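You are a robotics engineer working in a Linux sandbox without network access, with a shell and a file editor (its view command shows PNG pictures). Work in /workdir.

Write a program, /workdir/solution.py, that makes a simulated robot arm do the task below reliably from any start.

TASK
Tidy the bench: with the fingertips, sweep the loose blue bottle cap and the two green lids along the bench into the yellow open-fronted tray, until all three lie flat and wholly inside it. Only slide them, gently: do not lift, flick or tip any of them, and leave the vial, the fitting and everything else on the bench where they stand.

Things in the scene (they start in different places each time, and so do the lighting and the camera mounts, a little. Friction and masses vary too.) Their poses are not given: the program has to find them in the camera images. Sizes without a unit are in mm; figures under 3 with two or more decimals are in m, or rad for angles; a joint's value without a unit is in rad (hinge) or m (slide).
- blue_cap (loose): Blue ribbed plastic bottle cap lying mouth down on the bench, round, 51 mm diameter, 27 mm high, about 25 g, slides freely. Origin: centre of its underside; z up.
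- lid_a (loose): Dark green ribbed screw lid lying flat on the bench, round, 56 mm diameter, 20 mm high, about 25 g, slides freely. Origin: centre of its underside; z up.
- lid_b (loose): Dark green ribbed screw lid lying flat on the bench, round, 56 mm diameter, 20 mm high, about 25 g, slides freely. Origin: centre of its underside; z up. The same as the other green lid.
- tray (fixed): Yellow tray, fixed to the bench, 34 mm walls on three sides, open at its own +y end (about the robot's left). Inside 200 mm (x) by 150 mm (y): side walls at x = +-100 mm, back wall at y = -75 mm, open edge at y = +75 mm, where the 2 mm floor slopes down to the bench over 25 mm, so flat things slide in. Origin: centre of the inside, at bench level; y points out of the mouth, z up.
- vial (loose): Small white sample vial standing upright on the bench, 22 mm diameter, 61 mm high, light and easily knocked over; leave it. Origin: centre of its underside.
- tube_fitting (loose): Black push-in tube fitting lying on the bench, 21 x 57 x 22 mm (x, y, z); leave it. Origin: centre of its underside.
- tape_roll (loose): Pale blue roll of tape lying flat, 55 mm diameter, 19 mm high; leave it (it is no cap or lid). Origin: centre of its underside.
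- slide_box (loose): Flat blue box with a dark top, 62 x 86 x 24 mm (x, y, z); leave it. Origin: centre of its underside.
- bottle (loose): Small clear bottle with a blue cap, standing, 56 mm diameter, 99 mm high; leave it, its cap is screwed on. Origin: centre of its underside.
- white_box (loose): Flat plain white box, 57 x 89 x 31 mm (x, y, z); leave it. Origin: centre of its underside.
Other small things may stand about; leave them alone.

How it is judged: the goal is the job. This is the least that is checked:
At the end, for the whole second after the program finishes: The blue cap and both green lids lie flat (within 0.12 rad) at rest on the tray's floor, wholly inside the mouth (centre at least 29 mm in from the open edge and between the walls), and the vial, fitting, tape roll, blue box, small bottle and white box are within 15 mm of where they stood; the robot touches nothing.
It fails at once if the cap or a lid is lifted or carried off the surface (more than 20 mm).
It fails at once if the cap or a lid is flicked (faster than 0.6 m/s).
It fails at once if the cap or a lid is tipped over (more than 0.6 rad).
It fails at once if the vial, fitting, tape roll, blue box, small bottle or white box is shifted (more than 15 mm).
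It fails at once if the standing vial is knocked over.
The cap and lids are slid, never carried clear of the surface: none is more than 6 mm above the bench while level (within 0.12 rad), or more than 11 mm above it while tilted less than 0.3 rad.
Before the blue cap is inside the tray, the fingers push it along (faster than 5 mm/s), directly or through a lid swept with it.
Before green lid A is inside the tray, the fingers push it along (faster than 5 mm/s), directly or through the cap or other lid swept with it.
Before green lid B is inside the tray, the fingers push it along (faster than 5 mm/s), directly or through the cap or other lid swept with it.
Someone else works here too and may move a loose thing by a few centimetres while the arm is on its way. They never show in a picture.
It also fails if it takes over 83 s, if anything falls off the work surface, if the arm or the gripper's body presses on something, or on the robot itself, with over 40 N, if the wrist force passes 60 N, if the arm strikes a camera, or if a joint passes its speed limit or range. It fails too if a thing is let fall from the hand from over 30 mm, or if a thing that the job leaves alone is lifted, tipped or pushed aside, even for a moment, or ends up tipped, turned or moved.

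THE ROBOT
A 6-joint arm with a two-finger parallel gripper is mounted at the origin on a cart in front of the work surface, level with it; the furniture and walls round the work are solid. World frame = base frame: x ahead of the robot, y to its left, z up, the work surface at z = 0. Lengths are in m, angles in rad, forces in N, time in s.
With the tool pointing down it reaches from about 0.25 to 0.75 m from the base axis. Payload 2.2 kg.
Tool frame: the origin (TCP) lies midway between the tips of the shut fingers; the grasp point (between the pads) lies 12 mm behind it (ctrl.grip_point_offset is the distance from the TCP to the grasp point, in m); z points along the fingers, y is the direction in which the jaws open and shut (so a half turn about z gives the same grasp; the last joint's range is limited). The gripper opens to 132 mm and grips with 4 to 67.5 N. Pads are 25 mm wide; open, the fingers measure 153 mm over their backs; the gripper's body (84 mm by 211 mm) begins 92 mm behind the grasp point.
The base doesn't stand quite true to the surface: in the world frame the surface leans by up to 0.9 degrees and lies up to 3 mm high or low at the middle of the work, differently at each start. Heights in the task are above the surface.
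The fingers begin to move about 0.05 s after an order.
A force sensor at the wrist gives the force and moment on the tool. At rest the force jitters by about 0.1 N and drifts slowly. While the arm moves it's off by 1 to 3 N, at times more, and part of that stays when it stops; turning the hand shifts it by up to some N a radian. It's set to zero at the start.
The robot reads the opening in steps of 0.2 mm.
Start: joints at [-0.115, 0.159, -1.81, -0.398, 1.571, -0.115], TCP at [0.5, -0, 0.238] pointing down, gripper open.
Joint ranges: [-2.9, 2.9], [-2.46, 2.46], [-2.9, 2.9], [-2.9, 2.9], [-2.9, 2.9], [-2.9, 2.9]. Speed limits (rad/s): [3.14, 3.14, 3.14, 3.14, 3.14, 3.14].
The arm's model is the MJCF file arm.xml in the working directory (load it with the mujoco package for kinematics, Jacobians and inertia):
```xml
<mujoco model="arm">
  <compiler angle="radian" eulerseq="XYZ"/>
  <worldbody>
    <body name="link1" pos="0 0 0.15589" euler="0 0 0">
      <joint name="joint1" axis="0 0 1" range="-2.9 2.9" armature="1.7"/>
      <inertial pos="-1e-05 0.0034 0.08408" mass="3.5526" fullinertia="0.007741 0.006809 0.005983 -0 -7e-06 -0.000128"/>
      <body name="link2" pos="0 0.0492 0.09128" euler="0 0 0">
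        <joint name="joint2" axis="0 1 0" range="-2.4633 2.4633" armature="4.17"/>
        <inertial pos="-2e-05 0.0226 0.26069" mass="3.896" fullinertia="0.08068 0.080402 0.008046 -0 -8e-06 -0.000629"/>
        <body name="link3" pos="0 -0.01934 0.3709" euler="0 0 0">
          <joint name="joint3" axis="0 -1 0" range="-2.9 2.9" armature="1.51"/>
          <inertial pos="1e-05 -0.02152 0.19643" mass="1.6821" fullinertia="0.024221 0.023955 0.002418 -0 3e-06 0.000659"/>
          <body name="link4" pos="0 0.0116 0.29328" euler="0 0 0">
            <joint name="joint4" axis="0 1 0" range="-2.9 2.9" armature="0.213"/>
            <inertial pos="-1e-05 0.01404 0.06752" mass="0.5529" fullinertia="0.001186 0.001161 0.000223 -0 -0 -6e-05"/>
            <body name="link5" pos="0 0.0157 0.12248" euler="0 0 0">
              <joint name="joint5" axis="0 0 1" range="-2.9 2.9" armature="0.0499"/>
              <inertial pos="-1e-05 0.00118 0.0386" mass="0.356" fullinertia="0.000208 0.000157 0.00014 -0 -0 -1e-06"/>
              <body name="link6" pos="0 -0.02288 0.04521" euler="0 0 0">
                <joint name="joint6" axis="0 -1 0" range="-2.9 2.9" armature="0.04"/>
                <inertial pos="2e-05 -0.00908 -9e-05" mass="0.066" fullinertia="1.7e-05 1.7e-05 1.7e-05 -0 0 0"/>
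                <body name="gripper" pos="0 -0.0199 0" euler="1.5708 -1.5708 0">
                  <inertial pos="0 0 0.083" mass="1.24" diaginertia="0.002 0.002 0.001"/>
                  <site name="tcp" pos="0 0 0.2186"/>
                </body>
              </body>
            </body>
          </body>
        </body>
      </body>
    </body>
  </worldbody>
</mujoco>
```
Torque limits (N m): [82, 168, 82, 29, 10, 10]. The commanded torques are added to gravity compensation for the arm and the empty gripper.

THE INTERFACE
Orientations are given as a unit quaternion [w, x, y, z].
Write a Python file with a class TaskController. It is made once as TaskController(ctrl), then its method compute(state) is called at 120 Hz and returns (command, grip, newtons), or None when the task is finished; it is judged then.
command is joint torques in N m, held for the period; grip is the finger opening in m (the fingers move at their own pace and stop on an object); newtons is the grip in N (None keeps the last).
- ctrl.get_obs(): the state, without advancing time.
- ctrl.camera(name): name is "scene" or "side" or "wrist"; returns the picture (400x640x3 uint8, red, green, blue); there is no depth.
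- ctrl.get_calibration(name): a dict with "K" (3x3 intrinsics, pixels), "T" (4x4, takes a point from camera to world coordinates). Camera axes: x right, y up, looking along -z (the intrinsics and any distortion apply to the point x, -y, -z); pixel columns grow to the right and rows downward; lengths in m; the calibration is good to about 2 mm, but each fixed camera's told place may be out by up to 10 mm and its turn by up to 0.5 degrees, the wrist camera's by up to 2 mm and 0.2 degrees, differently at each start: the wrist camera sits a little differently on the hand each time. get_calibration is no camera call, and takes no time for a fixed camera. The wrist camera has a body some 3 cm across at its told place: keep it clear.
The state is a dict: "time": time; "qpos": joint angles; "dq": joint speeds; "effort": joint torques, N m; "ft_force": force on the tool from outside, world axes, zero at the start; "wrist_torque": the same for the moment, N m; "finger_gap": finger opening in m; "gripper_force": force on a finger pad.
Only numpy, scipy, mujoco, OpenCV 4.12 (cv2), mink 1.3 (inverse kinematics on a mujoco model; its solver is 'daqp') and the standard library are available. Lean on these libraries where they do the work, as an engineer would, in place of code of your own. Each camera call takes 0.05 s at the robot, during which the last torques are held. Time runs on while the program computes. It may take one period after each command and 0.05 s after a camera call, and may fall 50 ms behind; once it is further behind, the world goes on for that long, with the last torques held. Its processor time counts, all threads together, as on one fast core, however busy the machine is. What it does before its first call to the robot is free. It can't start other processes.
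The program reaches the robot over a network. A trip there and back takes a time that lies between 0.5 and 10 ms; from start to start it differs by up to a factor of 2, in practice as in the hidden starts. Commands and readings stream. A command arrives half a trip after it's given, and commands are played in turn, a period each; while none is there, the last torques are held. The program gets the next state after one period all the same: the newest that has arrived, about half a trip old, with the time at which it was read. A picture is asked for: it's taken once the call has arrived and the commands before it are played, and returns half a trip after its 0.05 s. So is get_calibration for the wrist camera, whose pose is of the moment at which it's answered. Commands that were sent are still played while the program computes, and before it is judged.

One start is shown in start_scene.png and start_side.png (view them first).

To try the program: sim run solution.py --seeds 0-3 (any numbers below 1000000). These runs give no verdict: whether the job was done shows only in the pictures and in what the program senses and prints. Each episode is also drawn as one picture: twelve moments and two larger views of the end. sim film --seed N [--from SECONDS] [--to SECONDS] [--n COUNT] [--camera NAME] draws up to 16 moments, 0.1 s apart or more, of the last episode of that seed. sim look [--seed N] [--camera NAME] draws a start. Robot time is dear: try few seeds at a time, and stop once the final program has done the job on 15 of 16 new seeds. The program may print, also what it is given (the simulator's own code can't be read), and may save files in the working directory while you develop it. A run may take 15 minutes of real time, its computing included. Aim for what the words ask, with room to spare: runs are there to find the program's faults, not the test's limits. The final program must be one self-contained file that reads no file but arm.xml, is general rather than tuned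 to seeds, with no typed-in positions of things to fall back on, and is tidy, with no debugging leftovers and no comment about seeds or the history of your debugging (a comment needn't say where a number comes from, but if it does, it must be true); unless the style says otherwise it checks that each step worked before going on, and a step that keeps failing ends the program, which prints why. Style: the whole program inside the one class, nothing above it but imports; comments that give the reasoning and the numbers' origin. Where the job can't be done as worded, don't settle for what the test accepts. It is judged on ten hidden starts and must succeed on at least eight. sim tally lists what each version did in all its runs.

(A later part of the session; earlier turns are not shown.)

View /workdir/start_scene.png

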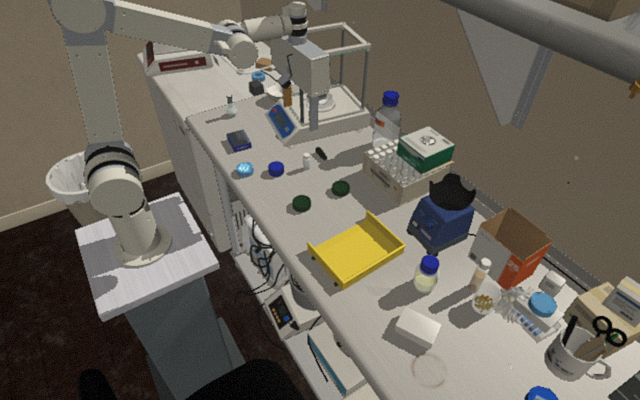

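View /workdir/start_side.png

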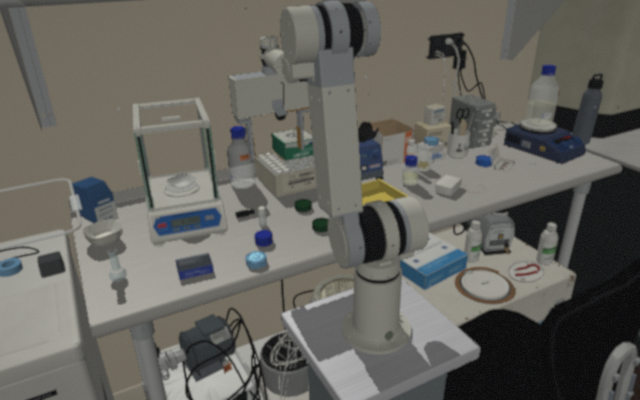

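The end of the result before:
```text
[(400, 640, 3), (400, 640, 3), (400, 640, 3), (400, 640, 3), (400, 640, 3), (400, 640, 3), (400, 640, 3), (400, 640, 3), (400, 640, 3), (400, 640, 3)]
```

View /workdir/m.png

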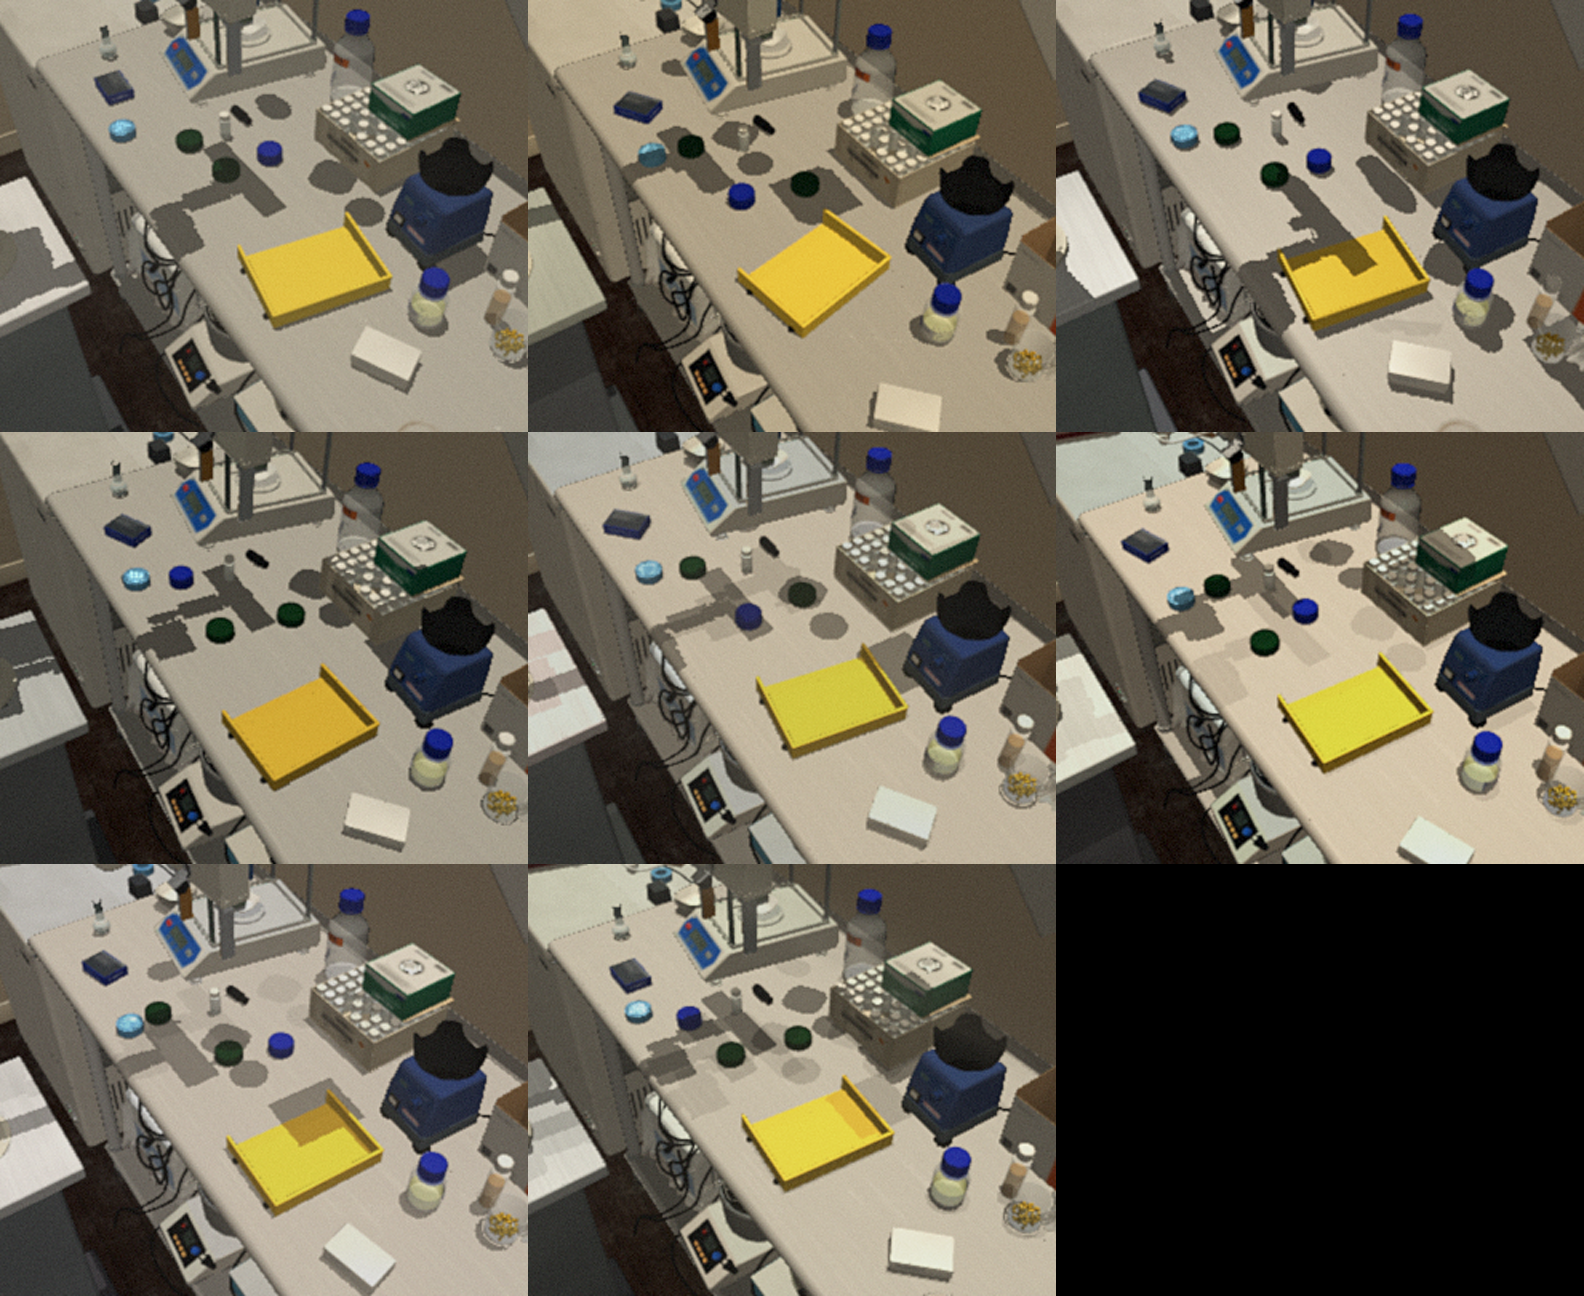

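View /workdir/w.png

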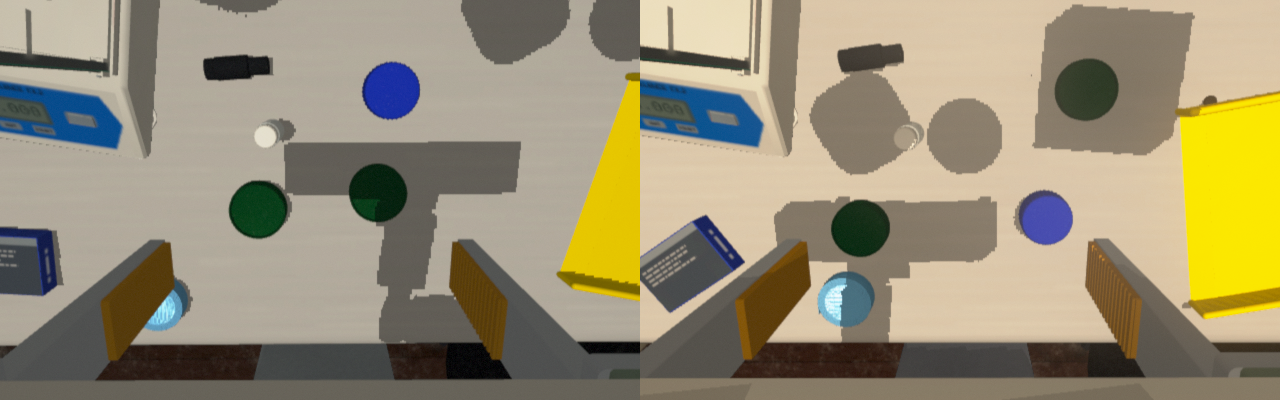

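```bash
cd /workdir; mkdir -p data; cat > probe.py <<'E'
import numpy as np, mujoco, cv2, pickle, os, time
from scipy.spatial.transform import Rotation as Rot
class TaskController:
    def __init__(s,ctrl):
        s.ctrl=ctrl; s.m=mujoco.MjModel.from_xml_path('arm.xml'); s.d=mujoco.MjData(s.m)
        s.st=ctrl.get_obs(); s.q=np.array(s.st['qpos']); s.v=np.zeros(6); s.I=np.zeros(6); s.grip=0.132
        s.log=[]; s.pics=[]; s.g=s.run()
    def fk(s,q):
        s.d.qpos[:]=q; mujoco.mj_kinematics(s.m,s.d); mujoco.mj_comPos(s.m,s.d)
        return s.d.site_xpos[0].copy(), s.d.site_xmat[0].reshape(3,3).copy()
    def ik(s,p,R,q):
        q=q.copy(); J=np.zeros((6,6))
        for i in range(3):
            p0,R0=s.fk(q); mujoco.mj_jacSite(s.m,s.d,J[:3],J[3:],0)
            q+=np.linalg.solve(J,np.r_[p-p0,Rot.from_matrix(R@R0.T).as_rotvec()])
        return q
    def servo(s,qn):
        v=(qn-s.q)*120; a=(v-s.v)*120; s.q=qn; s.v=v
        q=np.array(s.st['qpos']); dq=np.array(s.st['dq'])
        s.fk(q); mujoco.mj_crb(s.m,s.d); M=np.zeros((6,6)); mujoco.mj_fullM(s.m,M,s.d.qM) if hasattr(s.d,'qM') else mujoco.mj_fullM(s.m,s.d,M)
        e=qn-v/120-q; w=25
        s.I+=M@e*w**3*0.2/120
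        tau=M@(a+w*w*e+2*w*0.9*(v-dq))+s.I
        s.log.append(np.r_[s.st['time'],qn-v/120,q,dq,tau,s.I,s.st['ft_force'],s.fk(qn-v/120)[0],s.fk(q)[0],s.st['finger_gap']])
        return tau,s.grip,20
    def move(s,p,yaw,T):
        p0,y0=s.p,s.yaw; n=int(T*120)
        for i in range(1,n+1):
            u=i/n; u=u**3*(10-15*u+6*u*u)
            s.p=p0+(np.array(p)-p0)*u; s.yaw=y0+(yaw-y0)*u
            yield s.servo(s.ik(s.p,Rot.from_euler('z',s.yaw).as_matrix()@s.R0,s.q))
        for i in range(40): yield s.servo(s.q)
    def pic(s,n):
        c=s.ctrl.get_calibration(n); im=s.ctrl.camera(n)
        s.pics.append((n,im,c,s.fk(np.array(s.st['qpos'])),s.st['time']))
    def run(s):
        s.p,s.R0=s.fk(s.q); s.yaw=0; print(s.p,s.R0)
        for n in ['scene','side','wrist']:
            s.pic(n); print(s.pics[-1][2])
            for i in range(10): yield s.servo(s.q)
        s.grip=0.03
        yield from s.move([0.46,0.07,0.2],0,1.2); s.pic('wrist')
        yield from s.move([0.46,-0.2,0.238],0,1.5); s.pic('wrist')
        yield from s.move([0.46,-0.1,0.238],-np.pi/2,1.5); s.pic('wrist')
        yield from s.move([0.44,0.12,0.2],-np.pi/2,1.5); s.pic('wrist');s.pic('side');s.pic('scene')
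        yield from s.move([0.44,0.12,0.1],-np.pi/2,1); s.pic('wrist');s.pic('side');s.pic('scene')
        yield from s.move([0.46,-0.08,0.1],-np.pi/2,3); s.pic('wrist')
        yield from s.move([0.46,-0.08,0.04],-np.pi/2,1); s.pic('wrist')
        k=len(os.listdir('data')); pickle.dump((s.pics,np.array(s.log)),open(f'data/p{k}.pkl','wb'))
    def compute(s,st):
        s.st=st
        return next(s.g,None)
E
sim run probe.py --seeds 1; python -c "import mujoco;print(mujoco.__version__)"
```

```text
seed 1: stopped at 0.05 s: the program stopped with an error, or used up its computing time (0.05 s)
  peaks (forces smoothed over 0.04 s; joint_speed as a share of its limit): {'wrist_N': 0.16, 'joint_speed': 0.0}
  printed:
    Traceback (most recent call last):
      File "/workdir/probe.py", line 52, in compute
        return next(s.g,None)
      File "/workdir/probe.py", line 40, in run
        for i in range(10): yield s.servo(s.q)
                                  ~~~~~~~^^^^^
      File "/workdir/probe.py", line 20, in servo
        s.fk(q); mujoco.mj_crb(s.m,s.d); M=np.zeros((6,6)); mujoco.mj_fullM(s.m,M,s.d.qM) if hasattr(s.d,'qM') else mujoco.mj_fullM(s.m,s.d,M)
                                                            ~~~~~~~~~~~~~~~^^^^^^^^^^^^^^
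    TypeError: mj_fullM(): incompatible function arguments. The following argument types are supported:
        1. (m: mujoco._structs.MjModel, d: mujoco._structs.MjData, dst: typing.Annotated[numpy.typing.NDArray[numpy.float64], "[m, n]", "flags.writeable", "flags.c_contiguous"]) -> None
    
    Invoked with: <mujoco._structs.MjModel object at 0x7fbfaf1eefb0>, array([[0., 0., 0., 0., 0., 0.],
           [0., 0., 0., 0., 0., 0.],
           [0., 0., 0., 0., 0., 0.],
           [0., 0., 0., 0., 0., 0.],
           [0., 0., 0., 0., 0., 0.],
           [0., 0., 0., 0., 0., 0.]]), array([0., 0., 0., 0., 0., 0., 0., 0., 0., 0., 0., 0., 0., 0., 0., 0., 0.,
           0., 0., 0., 0.])
    [4.99498987e-01 4.80148883e-05 2.37605501e-01] [[ 9.99997634e-01 -6.39217999e-06 -2.17541628e-03]
     [-5.82383088e-06 -9.99999966e-01  2.61266164e-04]
     [-2.17541787e-03 -2.61252876e-04 -9.99997600e-01]]
    {'K': array([[419.55263587,   0.        , 322.8640313 ],
           [  0.        , 419.55263587, 196.17228186],
           [  0.        ,   0.        ,   1.        ]]), 'T': array([[ 0.84607848,  0.37694361, -0.37691475,  0.03985128],
           [-0.53290145,  0.58095962, -0.61522514, -0.88366136],
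           [-0.01293293,  0.72138716,  0.69241122,  0.90340051],
           [ 0.        ,  0.        ,  0.        ,  1.        ]])}
1 run
3.10.0
```

```bash
cd /workdir; sed -i "s/s.fk(q); mujoco.mj_crb.*/s.fk(q); mujoco.mj_makeM(s.m,s.d); M=np.zeros((6,6)); mujoco.mj_fullM(s.m,s.d,M)/" probe.py; sim run probe.py --seeds 1; cat > v.py <<'E'
import pickle,sys,cv2,numpy as np
np.set_printoptions(precision=4,suppress=True,linewidth=150)
pics,log=pickle.load(open(sys.argv[1],'rb'))
ims=[p[1][...,::-1] for p in pics]
while len(ims)%3: ims.append(ims[0]*0)
cv2.imwrite('m.png',np.vstack([np.hstack(ims[i:i+3]) for i in range(0,len(ims),3)]))
for n,im,c,(p,R),t in pics:
    if n=='wrist': print(t,p,R.T@(c['T'][:3,3]-p),(R.T@c['T'][:3,:3]).ravel())
for r in log[::24]: print(r[0].round(2),(r[37:40]-r[34:37])*1000,r[19:25].round(1),r[31:34].round(1),r[40])
E
python v.py data/p0.pkl
```

View /workdir/m.png

```text
seed 1: ran (15.3 s)
  peaks (forces smoothed over 0.04 s; joint_speed as a share of its limit): {'wrist_N': 1.13, 'joint_speed': 0.71}
  printed:
    [4.99498987e-01 4.80148883e-05 2.37605501e-01] [[ 9.99997634e-01 -6.39217999e-06 -2.17541628e-03]
     [-5.82383088e-06 -9.99999966e-01  2.61266164e-04]
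     [-2.17541787e-03 -2.61252876e-04 -9.99997600e-01]]
    {'K': array([[419.55263587,   0.        , 322.8640313 ],
           [  0.        , 419.55263587, 196.17228186],
           [  0.        ,   0.        ,   1.        ]]), 'T': array([[ 0.84607848,  0.37694361, -0.37691475,  0.03985128],
           [-0.53290145,  0.58095962, -0.61522514, -0.88366136],
           [-0.01293293,  0.72138716,  0.69241122,  0.90340051],
           [ 0.        ,  0.        ,  0.        ,  1.        ]])}
    {'K': array([[501.76509416,   0.        , 326.35911599],
           [  0.        , 501.76509416, 202.24723508],
           [  0.        ,   0.        ,   1.        ]]), 'T': array([[-0.4827227 ,  0.43375702, -0.76081117, -0.67533305],
           [-0.87577235, -0.23783651,  0.42006736,  0.48994997],
           [ 0.0012585 ,  0.86907344,  0.49468149,  0.77137882],
           [ 0.        ,  0.        ,  0.        ,  1.        ]])}
    {'K': array([[443.95381281,   0.        , 330.4743306 ],
           [  0.        , 443.95381281, 202.90646103],
           [  0.        ,   0.        ,   1.        ]]), 'T': array([[-6.70603204e-04,  9.67124231e-01,  2.54303504e-01,
             5.79919750e-01],
           [-9.99999766e-01, -6.13387107e-04, -3.04288032e-04,
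            -9.69567108e-03],
           [-1.38297838e-04, -2.54303648e-01,  9.67124416e-01,
             4.36813965e-01],
           [ 0.00000000e+00,  0.00000000e+00,  0.00000000e+00,
             1.00000000e+00]])}
seed 1 drawn, picture: /workdir/pics/film_2_1.png
1 run
0.2667 [0.4995 0.0001 0.2376] [ 0.08    0.0097 -0.1994] [-0.0007  0.9677  0.2521  1.      0.0007  0.     -0.0001  0.2521 -0.9677]
1.9333 [0.46   0.0701 0.2   ] [ 0.08    0.0097 -0.1994] [-0.0007  0.9677  0.2522  1.      0.0007  0.     -0.0001  0.2522 -0.9677]
3.825 [ 0.4599 -0.2003  0.238 ] [ 0.08    0.0097 -0.1994] [-0.0007  0.9677  0.2522  1.      0.0007  0.0001 -0.0001  0.2522 -0.9677]
5.7083 [ 0.4598 -0.1003  0.2379] [ 0.08    0.0097 -0.1994] [-0.0006  0.9677  0.2522  1.      0.0006  0.0001 -0.0001  0.2522 -0.9677]
7.5917 [0.4395 0.1208 0.1994] [ 0.08    0.0097 -0.1994] [-0.0007  0.9677  0.2522  1.      0.0007  0.0001 -0.0001  0.2522 -0.9677]
9.075 [0.4402 0.12   0.0998] [ 0.08    0.0097 -0.1994] [-0.0007  0.9677  0.2522  1.      0.0007  0.     -0.0001  0.2522 -0.9677]
12.5667 [ 0.4599 -0.0804  0.1   ] [ 0.08    0.0097 -0.1994] [-0.0007  0.9677  0.2521  1.      0.0007  0.     -0.0001  0.2521 -0.9677]
13.95 [ 0.4602 -0.0797  0.0399] [ 0.08    0.0097 -0.1994] [-0.0007  0.9677  0.2521  1.      0.0007  0.     -0.0001  0.2521 -0.9677]
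0.0 [0. 0. 0.] [ 0.1 -0.2  0.3 -0.  -0.  -0. ] [0. 0. 0.] 0.13231400000000001
0.35 [-0.0142  0.0056 -0.019 ] [ 0.2  0.1  0.2 -0.  -0.   0. ] [-0.1  0.1  0. ] 0.13195
0.55 [ 0.4773 -1.0801  0.4285] [ 7.2 -9.  -7.7 -0.7  0.2  0.2] [ 0.3 -0.8  1.1] 0.11447800000000001
0.75 [-0.6912 -0.7892 -0.792 ] [  7.1 -12.   -7.2  -1.9   0.2   0.9] [ 0.4  0.  -0.9] 0.059332
0.95 [-0.2001 -0.3213 -0.2162] [  6.9 -12.1  -6.3  -1.8   0.2   0.8] [ 0.2 -0.1 -0.1] 0.030576000000000002
1.15 [-0.0058 -0.15    0.0349] [ 6.  -9.9 -5.1 -1.7  0.2  0.8] [-0.7  0.  -1. ] 0.03003
1.35 [ 0.0339 -0.0252  0.0529] [  4.9 -11.2  -4.4  -1.6   0.2   0.7] [-0.2  0.2 -0.2] 0.03003
1.55 [ 0.0013  0.0747 -0.0165] [  5.3 -11.   -5.2  -1.5   0.2   0.7] [ 0.2  0.2 -0.1] 0.03003
1.75 [-0.0052  0.1432 -0.0103] [  4.8 -10.4  -5.   -1.4   0.2   0.6] [ 0.1  0.  -0. ] 0.03003
2.01 [-0.01    0.145  -0.0054] [  3.7 -10.   -4.6  -1.4   0.2   0.6] [ 0.4 -0.1 -0.5] 0.03003
2.21 [0.7527 2.4795 0.613 ] [-10.4 -12.9  -6.3   0.   -0.3  -0.3] [ 0.6  1.9 -0.7] 0.03003
2.41 [2.4066 1.0286 1.2426] [-10.8 -11.6  -1.8   1.8  -0.3  -1. ] [0.2 0.4 0.3] 0.03003
2.61 [-0.5944  0.7411 -1.369 ] [-10.5  -8.9   7.8   1.7  -0.3  -1. ] [-0.2  1.1  0.8] 0.03003
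2.81 [-0.8182  0.6381  1.2594] [-8.7 18.   6.8  1.8 -0.2 -1. ] [-0.3  0.1  1.2] 0.03003
3.01 [-0.4922  0.2615  0.6863] [-5.8 12.7  5.6  1.7 -0.2 -0.9] [-0.9 -0.3 -0.3] 0.03003
3.21 [-0.2223 -0.11    0.086 ] [-4.3  8.9  4.2  1.6 -0.1 -0.7] [ 0.7 -0.9 -1.3] 0.03003
3.41 [-0.1097 -0.3032 -0.0324] [-3.8  9.8  4.1  1.6 -0.2 -0.7] [ 0.2 -0.4  0.2] 0.03003
3.61 [-0.0533 -0.2919 -0.0313] [-3.9  9.7  5.3  1.5 -0.2 -0.6] [ 0.   0.4 -0.1] 0.03003
3.81 [-0.0528 -0.2825 -0.0409] [-2.9  8.8  4.1  1.4 -0.2 -0.5] [-0.1  0.3 -0.3] 0.03003
4.06 [-0.041  -1.7825 -0.0446] [ 7.4 -4.  -1.5  1.5  0.1  1.1] [-0.1 -0.3 -0.2] 0.03003
4.26 [ 0.7431 -1.6149  0.1019] [  7.6 -12.6  -6.4   0.9   0.1   1.5] [ 0.2 -1.1 -0.1] 0.03003
4.46 [-1.0148  0.0126 -0.6424] [  7.6 -12.2  -5.8  -0.5   0.1   1.7] [-0.4 -0.4  0.2] 0.03003
4.66 [-1.9594  0.4133 -1.0171] [  6.5 -11.3  -5.2  -1.8   0.2   1.7] [ 0.4 -0.6 -0.5] 0.03003
4.86 [-0.7075 -0.2735 -0.3132] [  5.7 -10.6  -5.6  -1.5   0.2   1.4] [-0.4  0.7 -0.1] 0.03003
5.06 [-0.2146 -0.3839  0.0136] [ 4.5 -9.9 -5.  -1.6  0.3  1. ] [-1.5  0.4 -0.1] 0.03003
5.26 [-0.1281 -0.3102  0.0337] [ 4.6 -9.5 -5.1 -1.5  0.4  0.7] [-1.   0.7 -0.4] 0.03003
5.46 [-0.1507 -0.2895 -0.0479] [  5.  -10.6  -5.   -1.5   0.5   0.5] [-0.9  0.2 -0.2] 0.03003
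5.66 [-0.1515 -0.2892 -0.0306] [  4.3 -11.3  -5.   -1.6   0.5   0.1] [-1.1  0.2  0.1] 0.03003
5.91 [-0.2596 -0.6585  0.0288] [  7.8 -11.5  -6.8  -1.5   0.7   0.1] [-1.2  0.  -0.2] 0.03003
6.11 [ 0.0605 -0.0176  0.0474] [ 10.2 -12.1  -7.   -1.7   0.7   0.9] [-1.   0.   0.2] 0.03003
6.31 [0.0713 0.0178 0.0363] [ 10.1 -10.   -6.3  -1.7   0.6   1. ] [-0.6 -0.5 -0.5] 0.03003
6.51 [0.0216 0.0527 0.1099] [ 8.6 -4.5 -4.9 -1.8  0.5  1. ] [-0.4 -0.1 -0.6] 0.03003
6.71 [-0.5667  0.1908  1.5564] [ 7.2 13.5 -4.9 -1.6  0.4  0.9] [-2.1 -0.8  1. ] 0.03003
6.91 [-0.3088  0.5518  0.4013] [ 5.  11.2 -4.8 -1.5  0.2  0.8] [-1.5  0.9 -0.5] 0.03003
7.11 [-0.5092  0.8008 -0.3926] [ 4.   9.7 -2.  -1.5  0.1  0.7] [-1.1  1.2 -0. ] 0.03003
7.31 [-0.5082  0.8306 -0.5451] [ 4.9 12.  -0.1 -1.5  0.1  0.6] [-0.9  0.2  0.3] 0.03003
7.51 [-0.5209  0.8345 -0.5456] [ 3.6  9.6  2.  -1.4 -0.1  0.6] [-1.2 -0.   0. ] 0.03003
7.86 [0.0127 0.9068 0.2877] [ 2.4 14.7 -7.4 -1.9 -0.2  0.5] [-1.1  0.1  0.2] 0.03003
8.06 [0.3828 0.9605 0.8865] [ 0.8 19.3 -7.8 -2.3 -0.3  0.4] [-1.6  1.4  0.8] 0.03003
8.26 [-0.2539  0.8632  0.3411] [-0.7 16.7 -5.6 -2.3 -0.4  0.3] [-1.1 -0.1 -0.1] 0.03003
8.46 [-0.1998  0.8751  0.1675] [-1.7  8.3 -4.  -1.7 -0.5  0.2] [-1.   0.2 -0.9] 0.03003
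8.66 [0.0796 0.9223 0.0092] [-3.4  6.8 -4.1 -1.4 -0.7  0.1] [-1.1  0.2 -0.7] 0.03003
8.86 [ 0.2117  0.1564 -0.1833] [-4.3 10.  -4.6 -1.3 -0.6 -0. ] [-1.1 -0.  -0.1] 0.03003
9.06 [ 0.2338  0.0088 -0.1877] [-5.6  7.6 -4.  -1.  -0.6 -0.1] [-1.2  0.2 -0. ] 0.03003
9.42 [ 0.3756 -0.2391 -0.1799] [-5.9  1.7 -3.9 -0.6 -0.5 -0.3] [-1.1  0.4 -0.1] 0.03003
9.62 [ 0.8563 -0.2368 -0.1879] [-6.2 -5.7 -5.5 -0.4 -0.5 -0.7] [-0.8  0.6  0.4] 0.03003
9.82 [ 0.1452 -0.2988 -0.7541] [ -6.3 -10.9  -5.1  -0.5  -0.4  -0.8] [-0.7  0.4  0.2] 0.03003
10.02 [-0.2431 -0.3315 -0.3151] [ -6.8 -11.3  -5.1  -1.   -0.3  -0.8] [-0.8  0.9 -0.4] 0.03003
10.22 [-0.6898 -0.364  -0.4378] [ -7.  -10.6  -4.7  -1.6  -0.3  -0.8] [-0.6 -0.1  0.2] 0.03003
10.42 [-0.3551 -0.3331 -0.2029] [-7.  -9.9 -5.1 -1.5 -0.2 -0.8] [-1.1  0.6 -0.5] 0.03003
10.62 [-0.1581 -0.3834  0.027 ] [-7.1 -8.2 -3.5 -1.5 -0.1 -0.8] [-0.3  0.2 -0.5] 0.03003
10.82 [-1.4563 -0.3444  0.0143] [-6.8  7.1  5.7 -1.2 -0.  -0.8] [-1.5  0.8 -0.2] 0.03003
11.02 [-0.0489 -0.5054  1.0782] [-6.9 11.6  5.   0.2  0.1 -0.8] [-1.2  0.1  0. ] 0.03003
11.22 [ 1.7606 -0.8987  1.3715] [-5.8 11.3  5.2  1.8  0.2 -0.8] [-0.7  0.4  0.4] 0.03003
11.42 [ 0.4677 -0.657   0.3831] [-5.6 10.8  5.1  1.5  0.3 -0.8] [-0.6  0.5 -0.7] 0.03003
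11.62 [-0.0479 -0.5237  0.045 ] [-5.  11.1  5.1  1.6  0.4 -0.7] [-1.5 -0.1 -0.4] 0.03003
11.82 [-0.1425 -0.5255  0.0096] [-5.3 10.4  4.6  1.6  0.4 -0.7] [-0.8  0.1 -0.1] 0.03003
12.02 [-0.1737 -0.5047 -0.0399] [-5.2 10.9  4.7  1.6  0.5 -0.7] [-0.6  0.1 -0.3] 0.03003
12.22 [-0.1222 -0.4547  0.0159] [-5.3 10.5  5.1  1.5  0.6 -0.7] [-0.7  0.3 -0. ] 0.03003
12.42 [-0.1279 -0.4528 -0.0008] [-5.3 10.9  4.9  1.5  0.7 -0.7] [-0.8 -0.   0. ] 0.03003
12.67 [-0.1234 -0.4586  0.062 ] [-5.1 14.3  3.8  1.3  0.7 -0.7] [-1.   0.2  0.4] 0.03003
12.87 [-0.8552  0.6584 -0.4627] [-5.6 17.3 -7.5 -2.2  0.6 -0.6] [-0.4  0.2  0.3] 0.03003
13.07 [-0.2433  0.4674 -0.0216] [-5.5 17.  -5.7 -1.9  0.5 -0.6] [-0.9  0.2  0.3] 0.03003
13.27 [0.0438 0.3655 0.0986] [-5.3 10.7 -4.4 -1.8  0.4 -0.6] [-0.4  0.8 -0.5] 0.03003
13.47 [0.2203 0.3132 0.0053] [-5.3  7.  -4.5 -1.5  0.4 -0.6] [-1.   0.  -0.3] 0.03003
13.67 [ 0.2442  0.3108 -0.1158] [-4.9 10.6 -4.6 -1.5  0.3 -0.6] [-0.6  0.2 -0. ] 0.03003
13.87 [ 0.2404  0.3038 -0.1249] [-5.4  8.2 -4.3 -1.3  0.3 -0.6] [-0.6  0.5 -0.2] 0.03003
```

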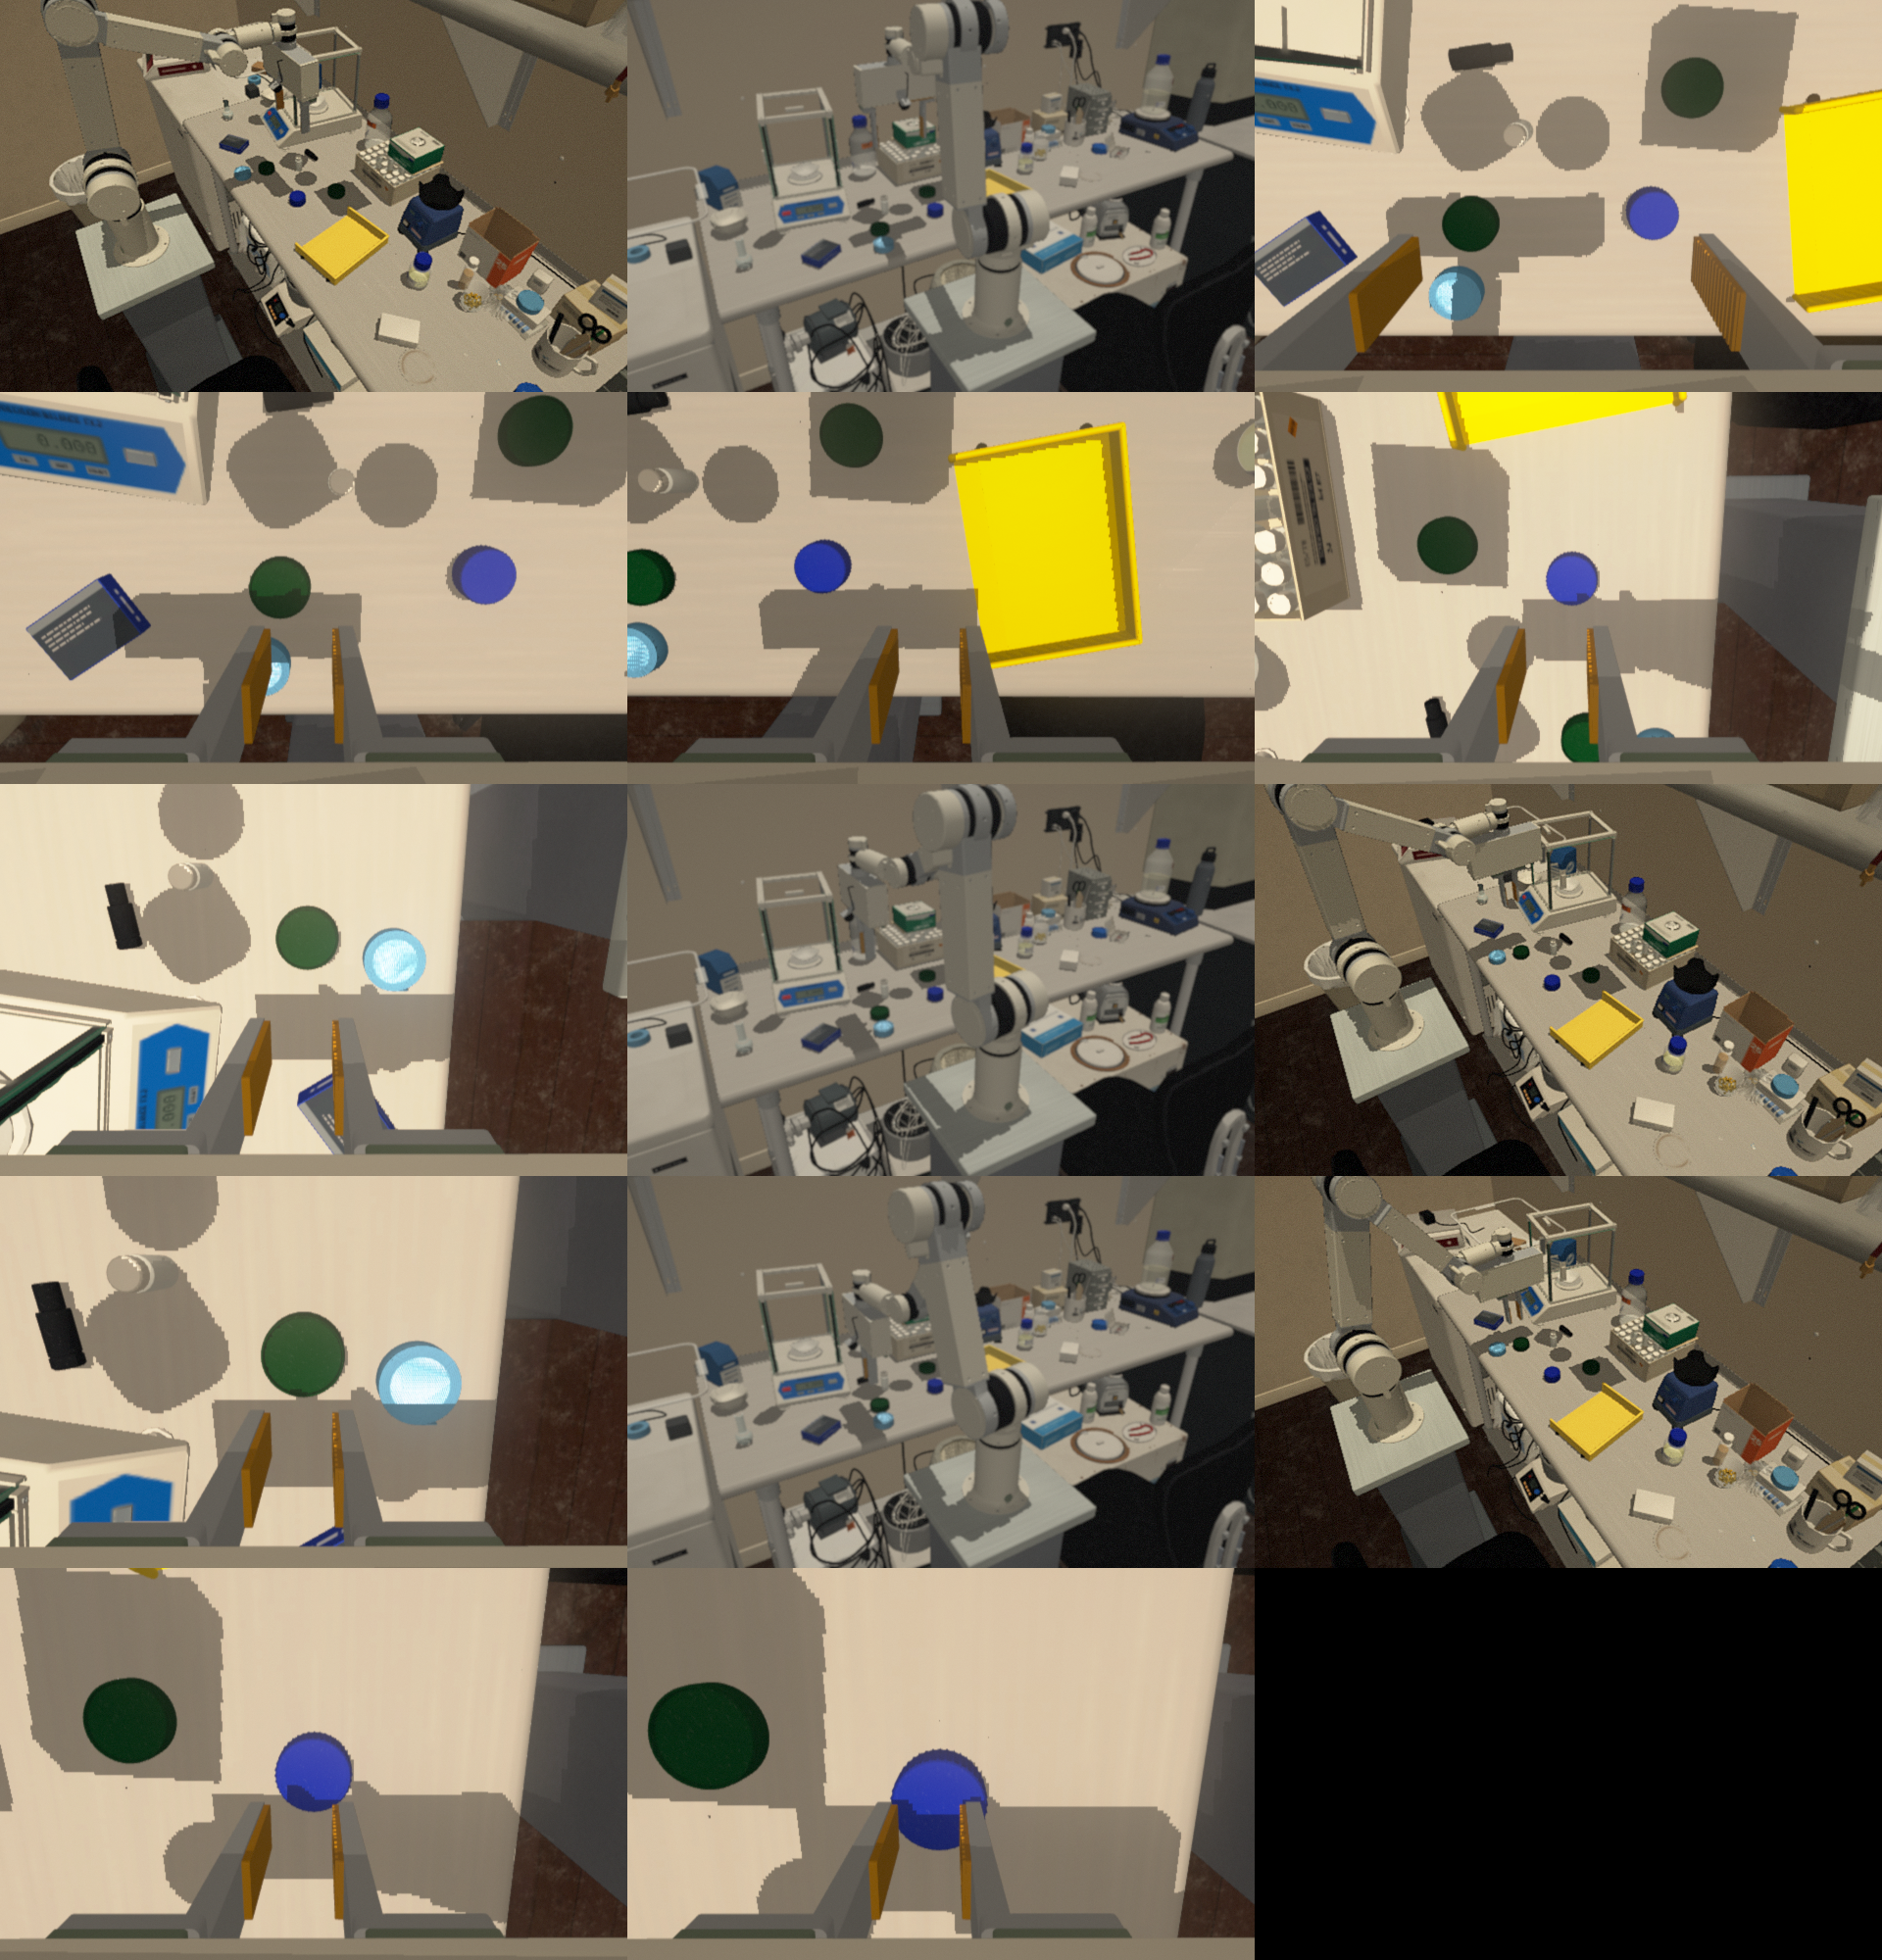

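```bash
cd /workdir; for s in $(seq 2 21); do sim look --seed $s --camera wrist >/dev/null; done; cat > g.py <<'E'
import pickle,cv2,numpy as np
pics,log=pickle.load(open('data/p0.pkl','rb'))
ims=[cv2.resize(cv2.imread(f'pics/look_{i}.png'),None,fx=.75,fy=.75,interpolation=cv2.INTER_AREA) for i in range(11,31)]
cv2.imwrite('m.png',np.vstack([np.hstack(ims[i:i+4]) for i in range(0,20,4)]))
a=cv2.resize(pics[0][1][0:260,230:530,::-1],None,fx=3,fy=3,interpolation=cv2.INTER_CUBIC)
b=cv2.resize(pics[7][1][40:300,110:410,::-1],None,fx=3,fy=3,interpolation=cv2.INTER_CUBIC)
c=cv2.resize(pics[4][1][20:300,300:600,::-1],None,fx=3,fy=3,interpolation=cv2.INTER_CUBIC)
d=cv2.resize(pics[11][1][120:400,170:470,::-1],None,fx=3,fy=3,interpolation=cv2.INTER_CUBIC)
cv2.imwrite('w.png',np.vstack([np.hstack([a,b]),np.hstack([c,d])]))
E
python g.py
```

View /workdir/m.png

View /workdir/w.png

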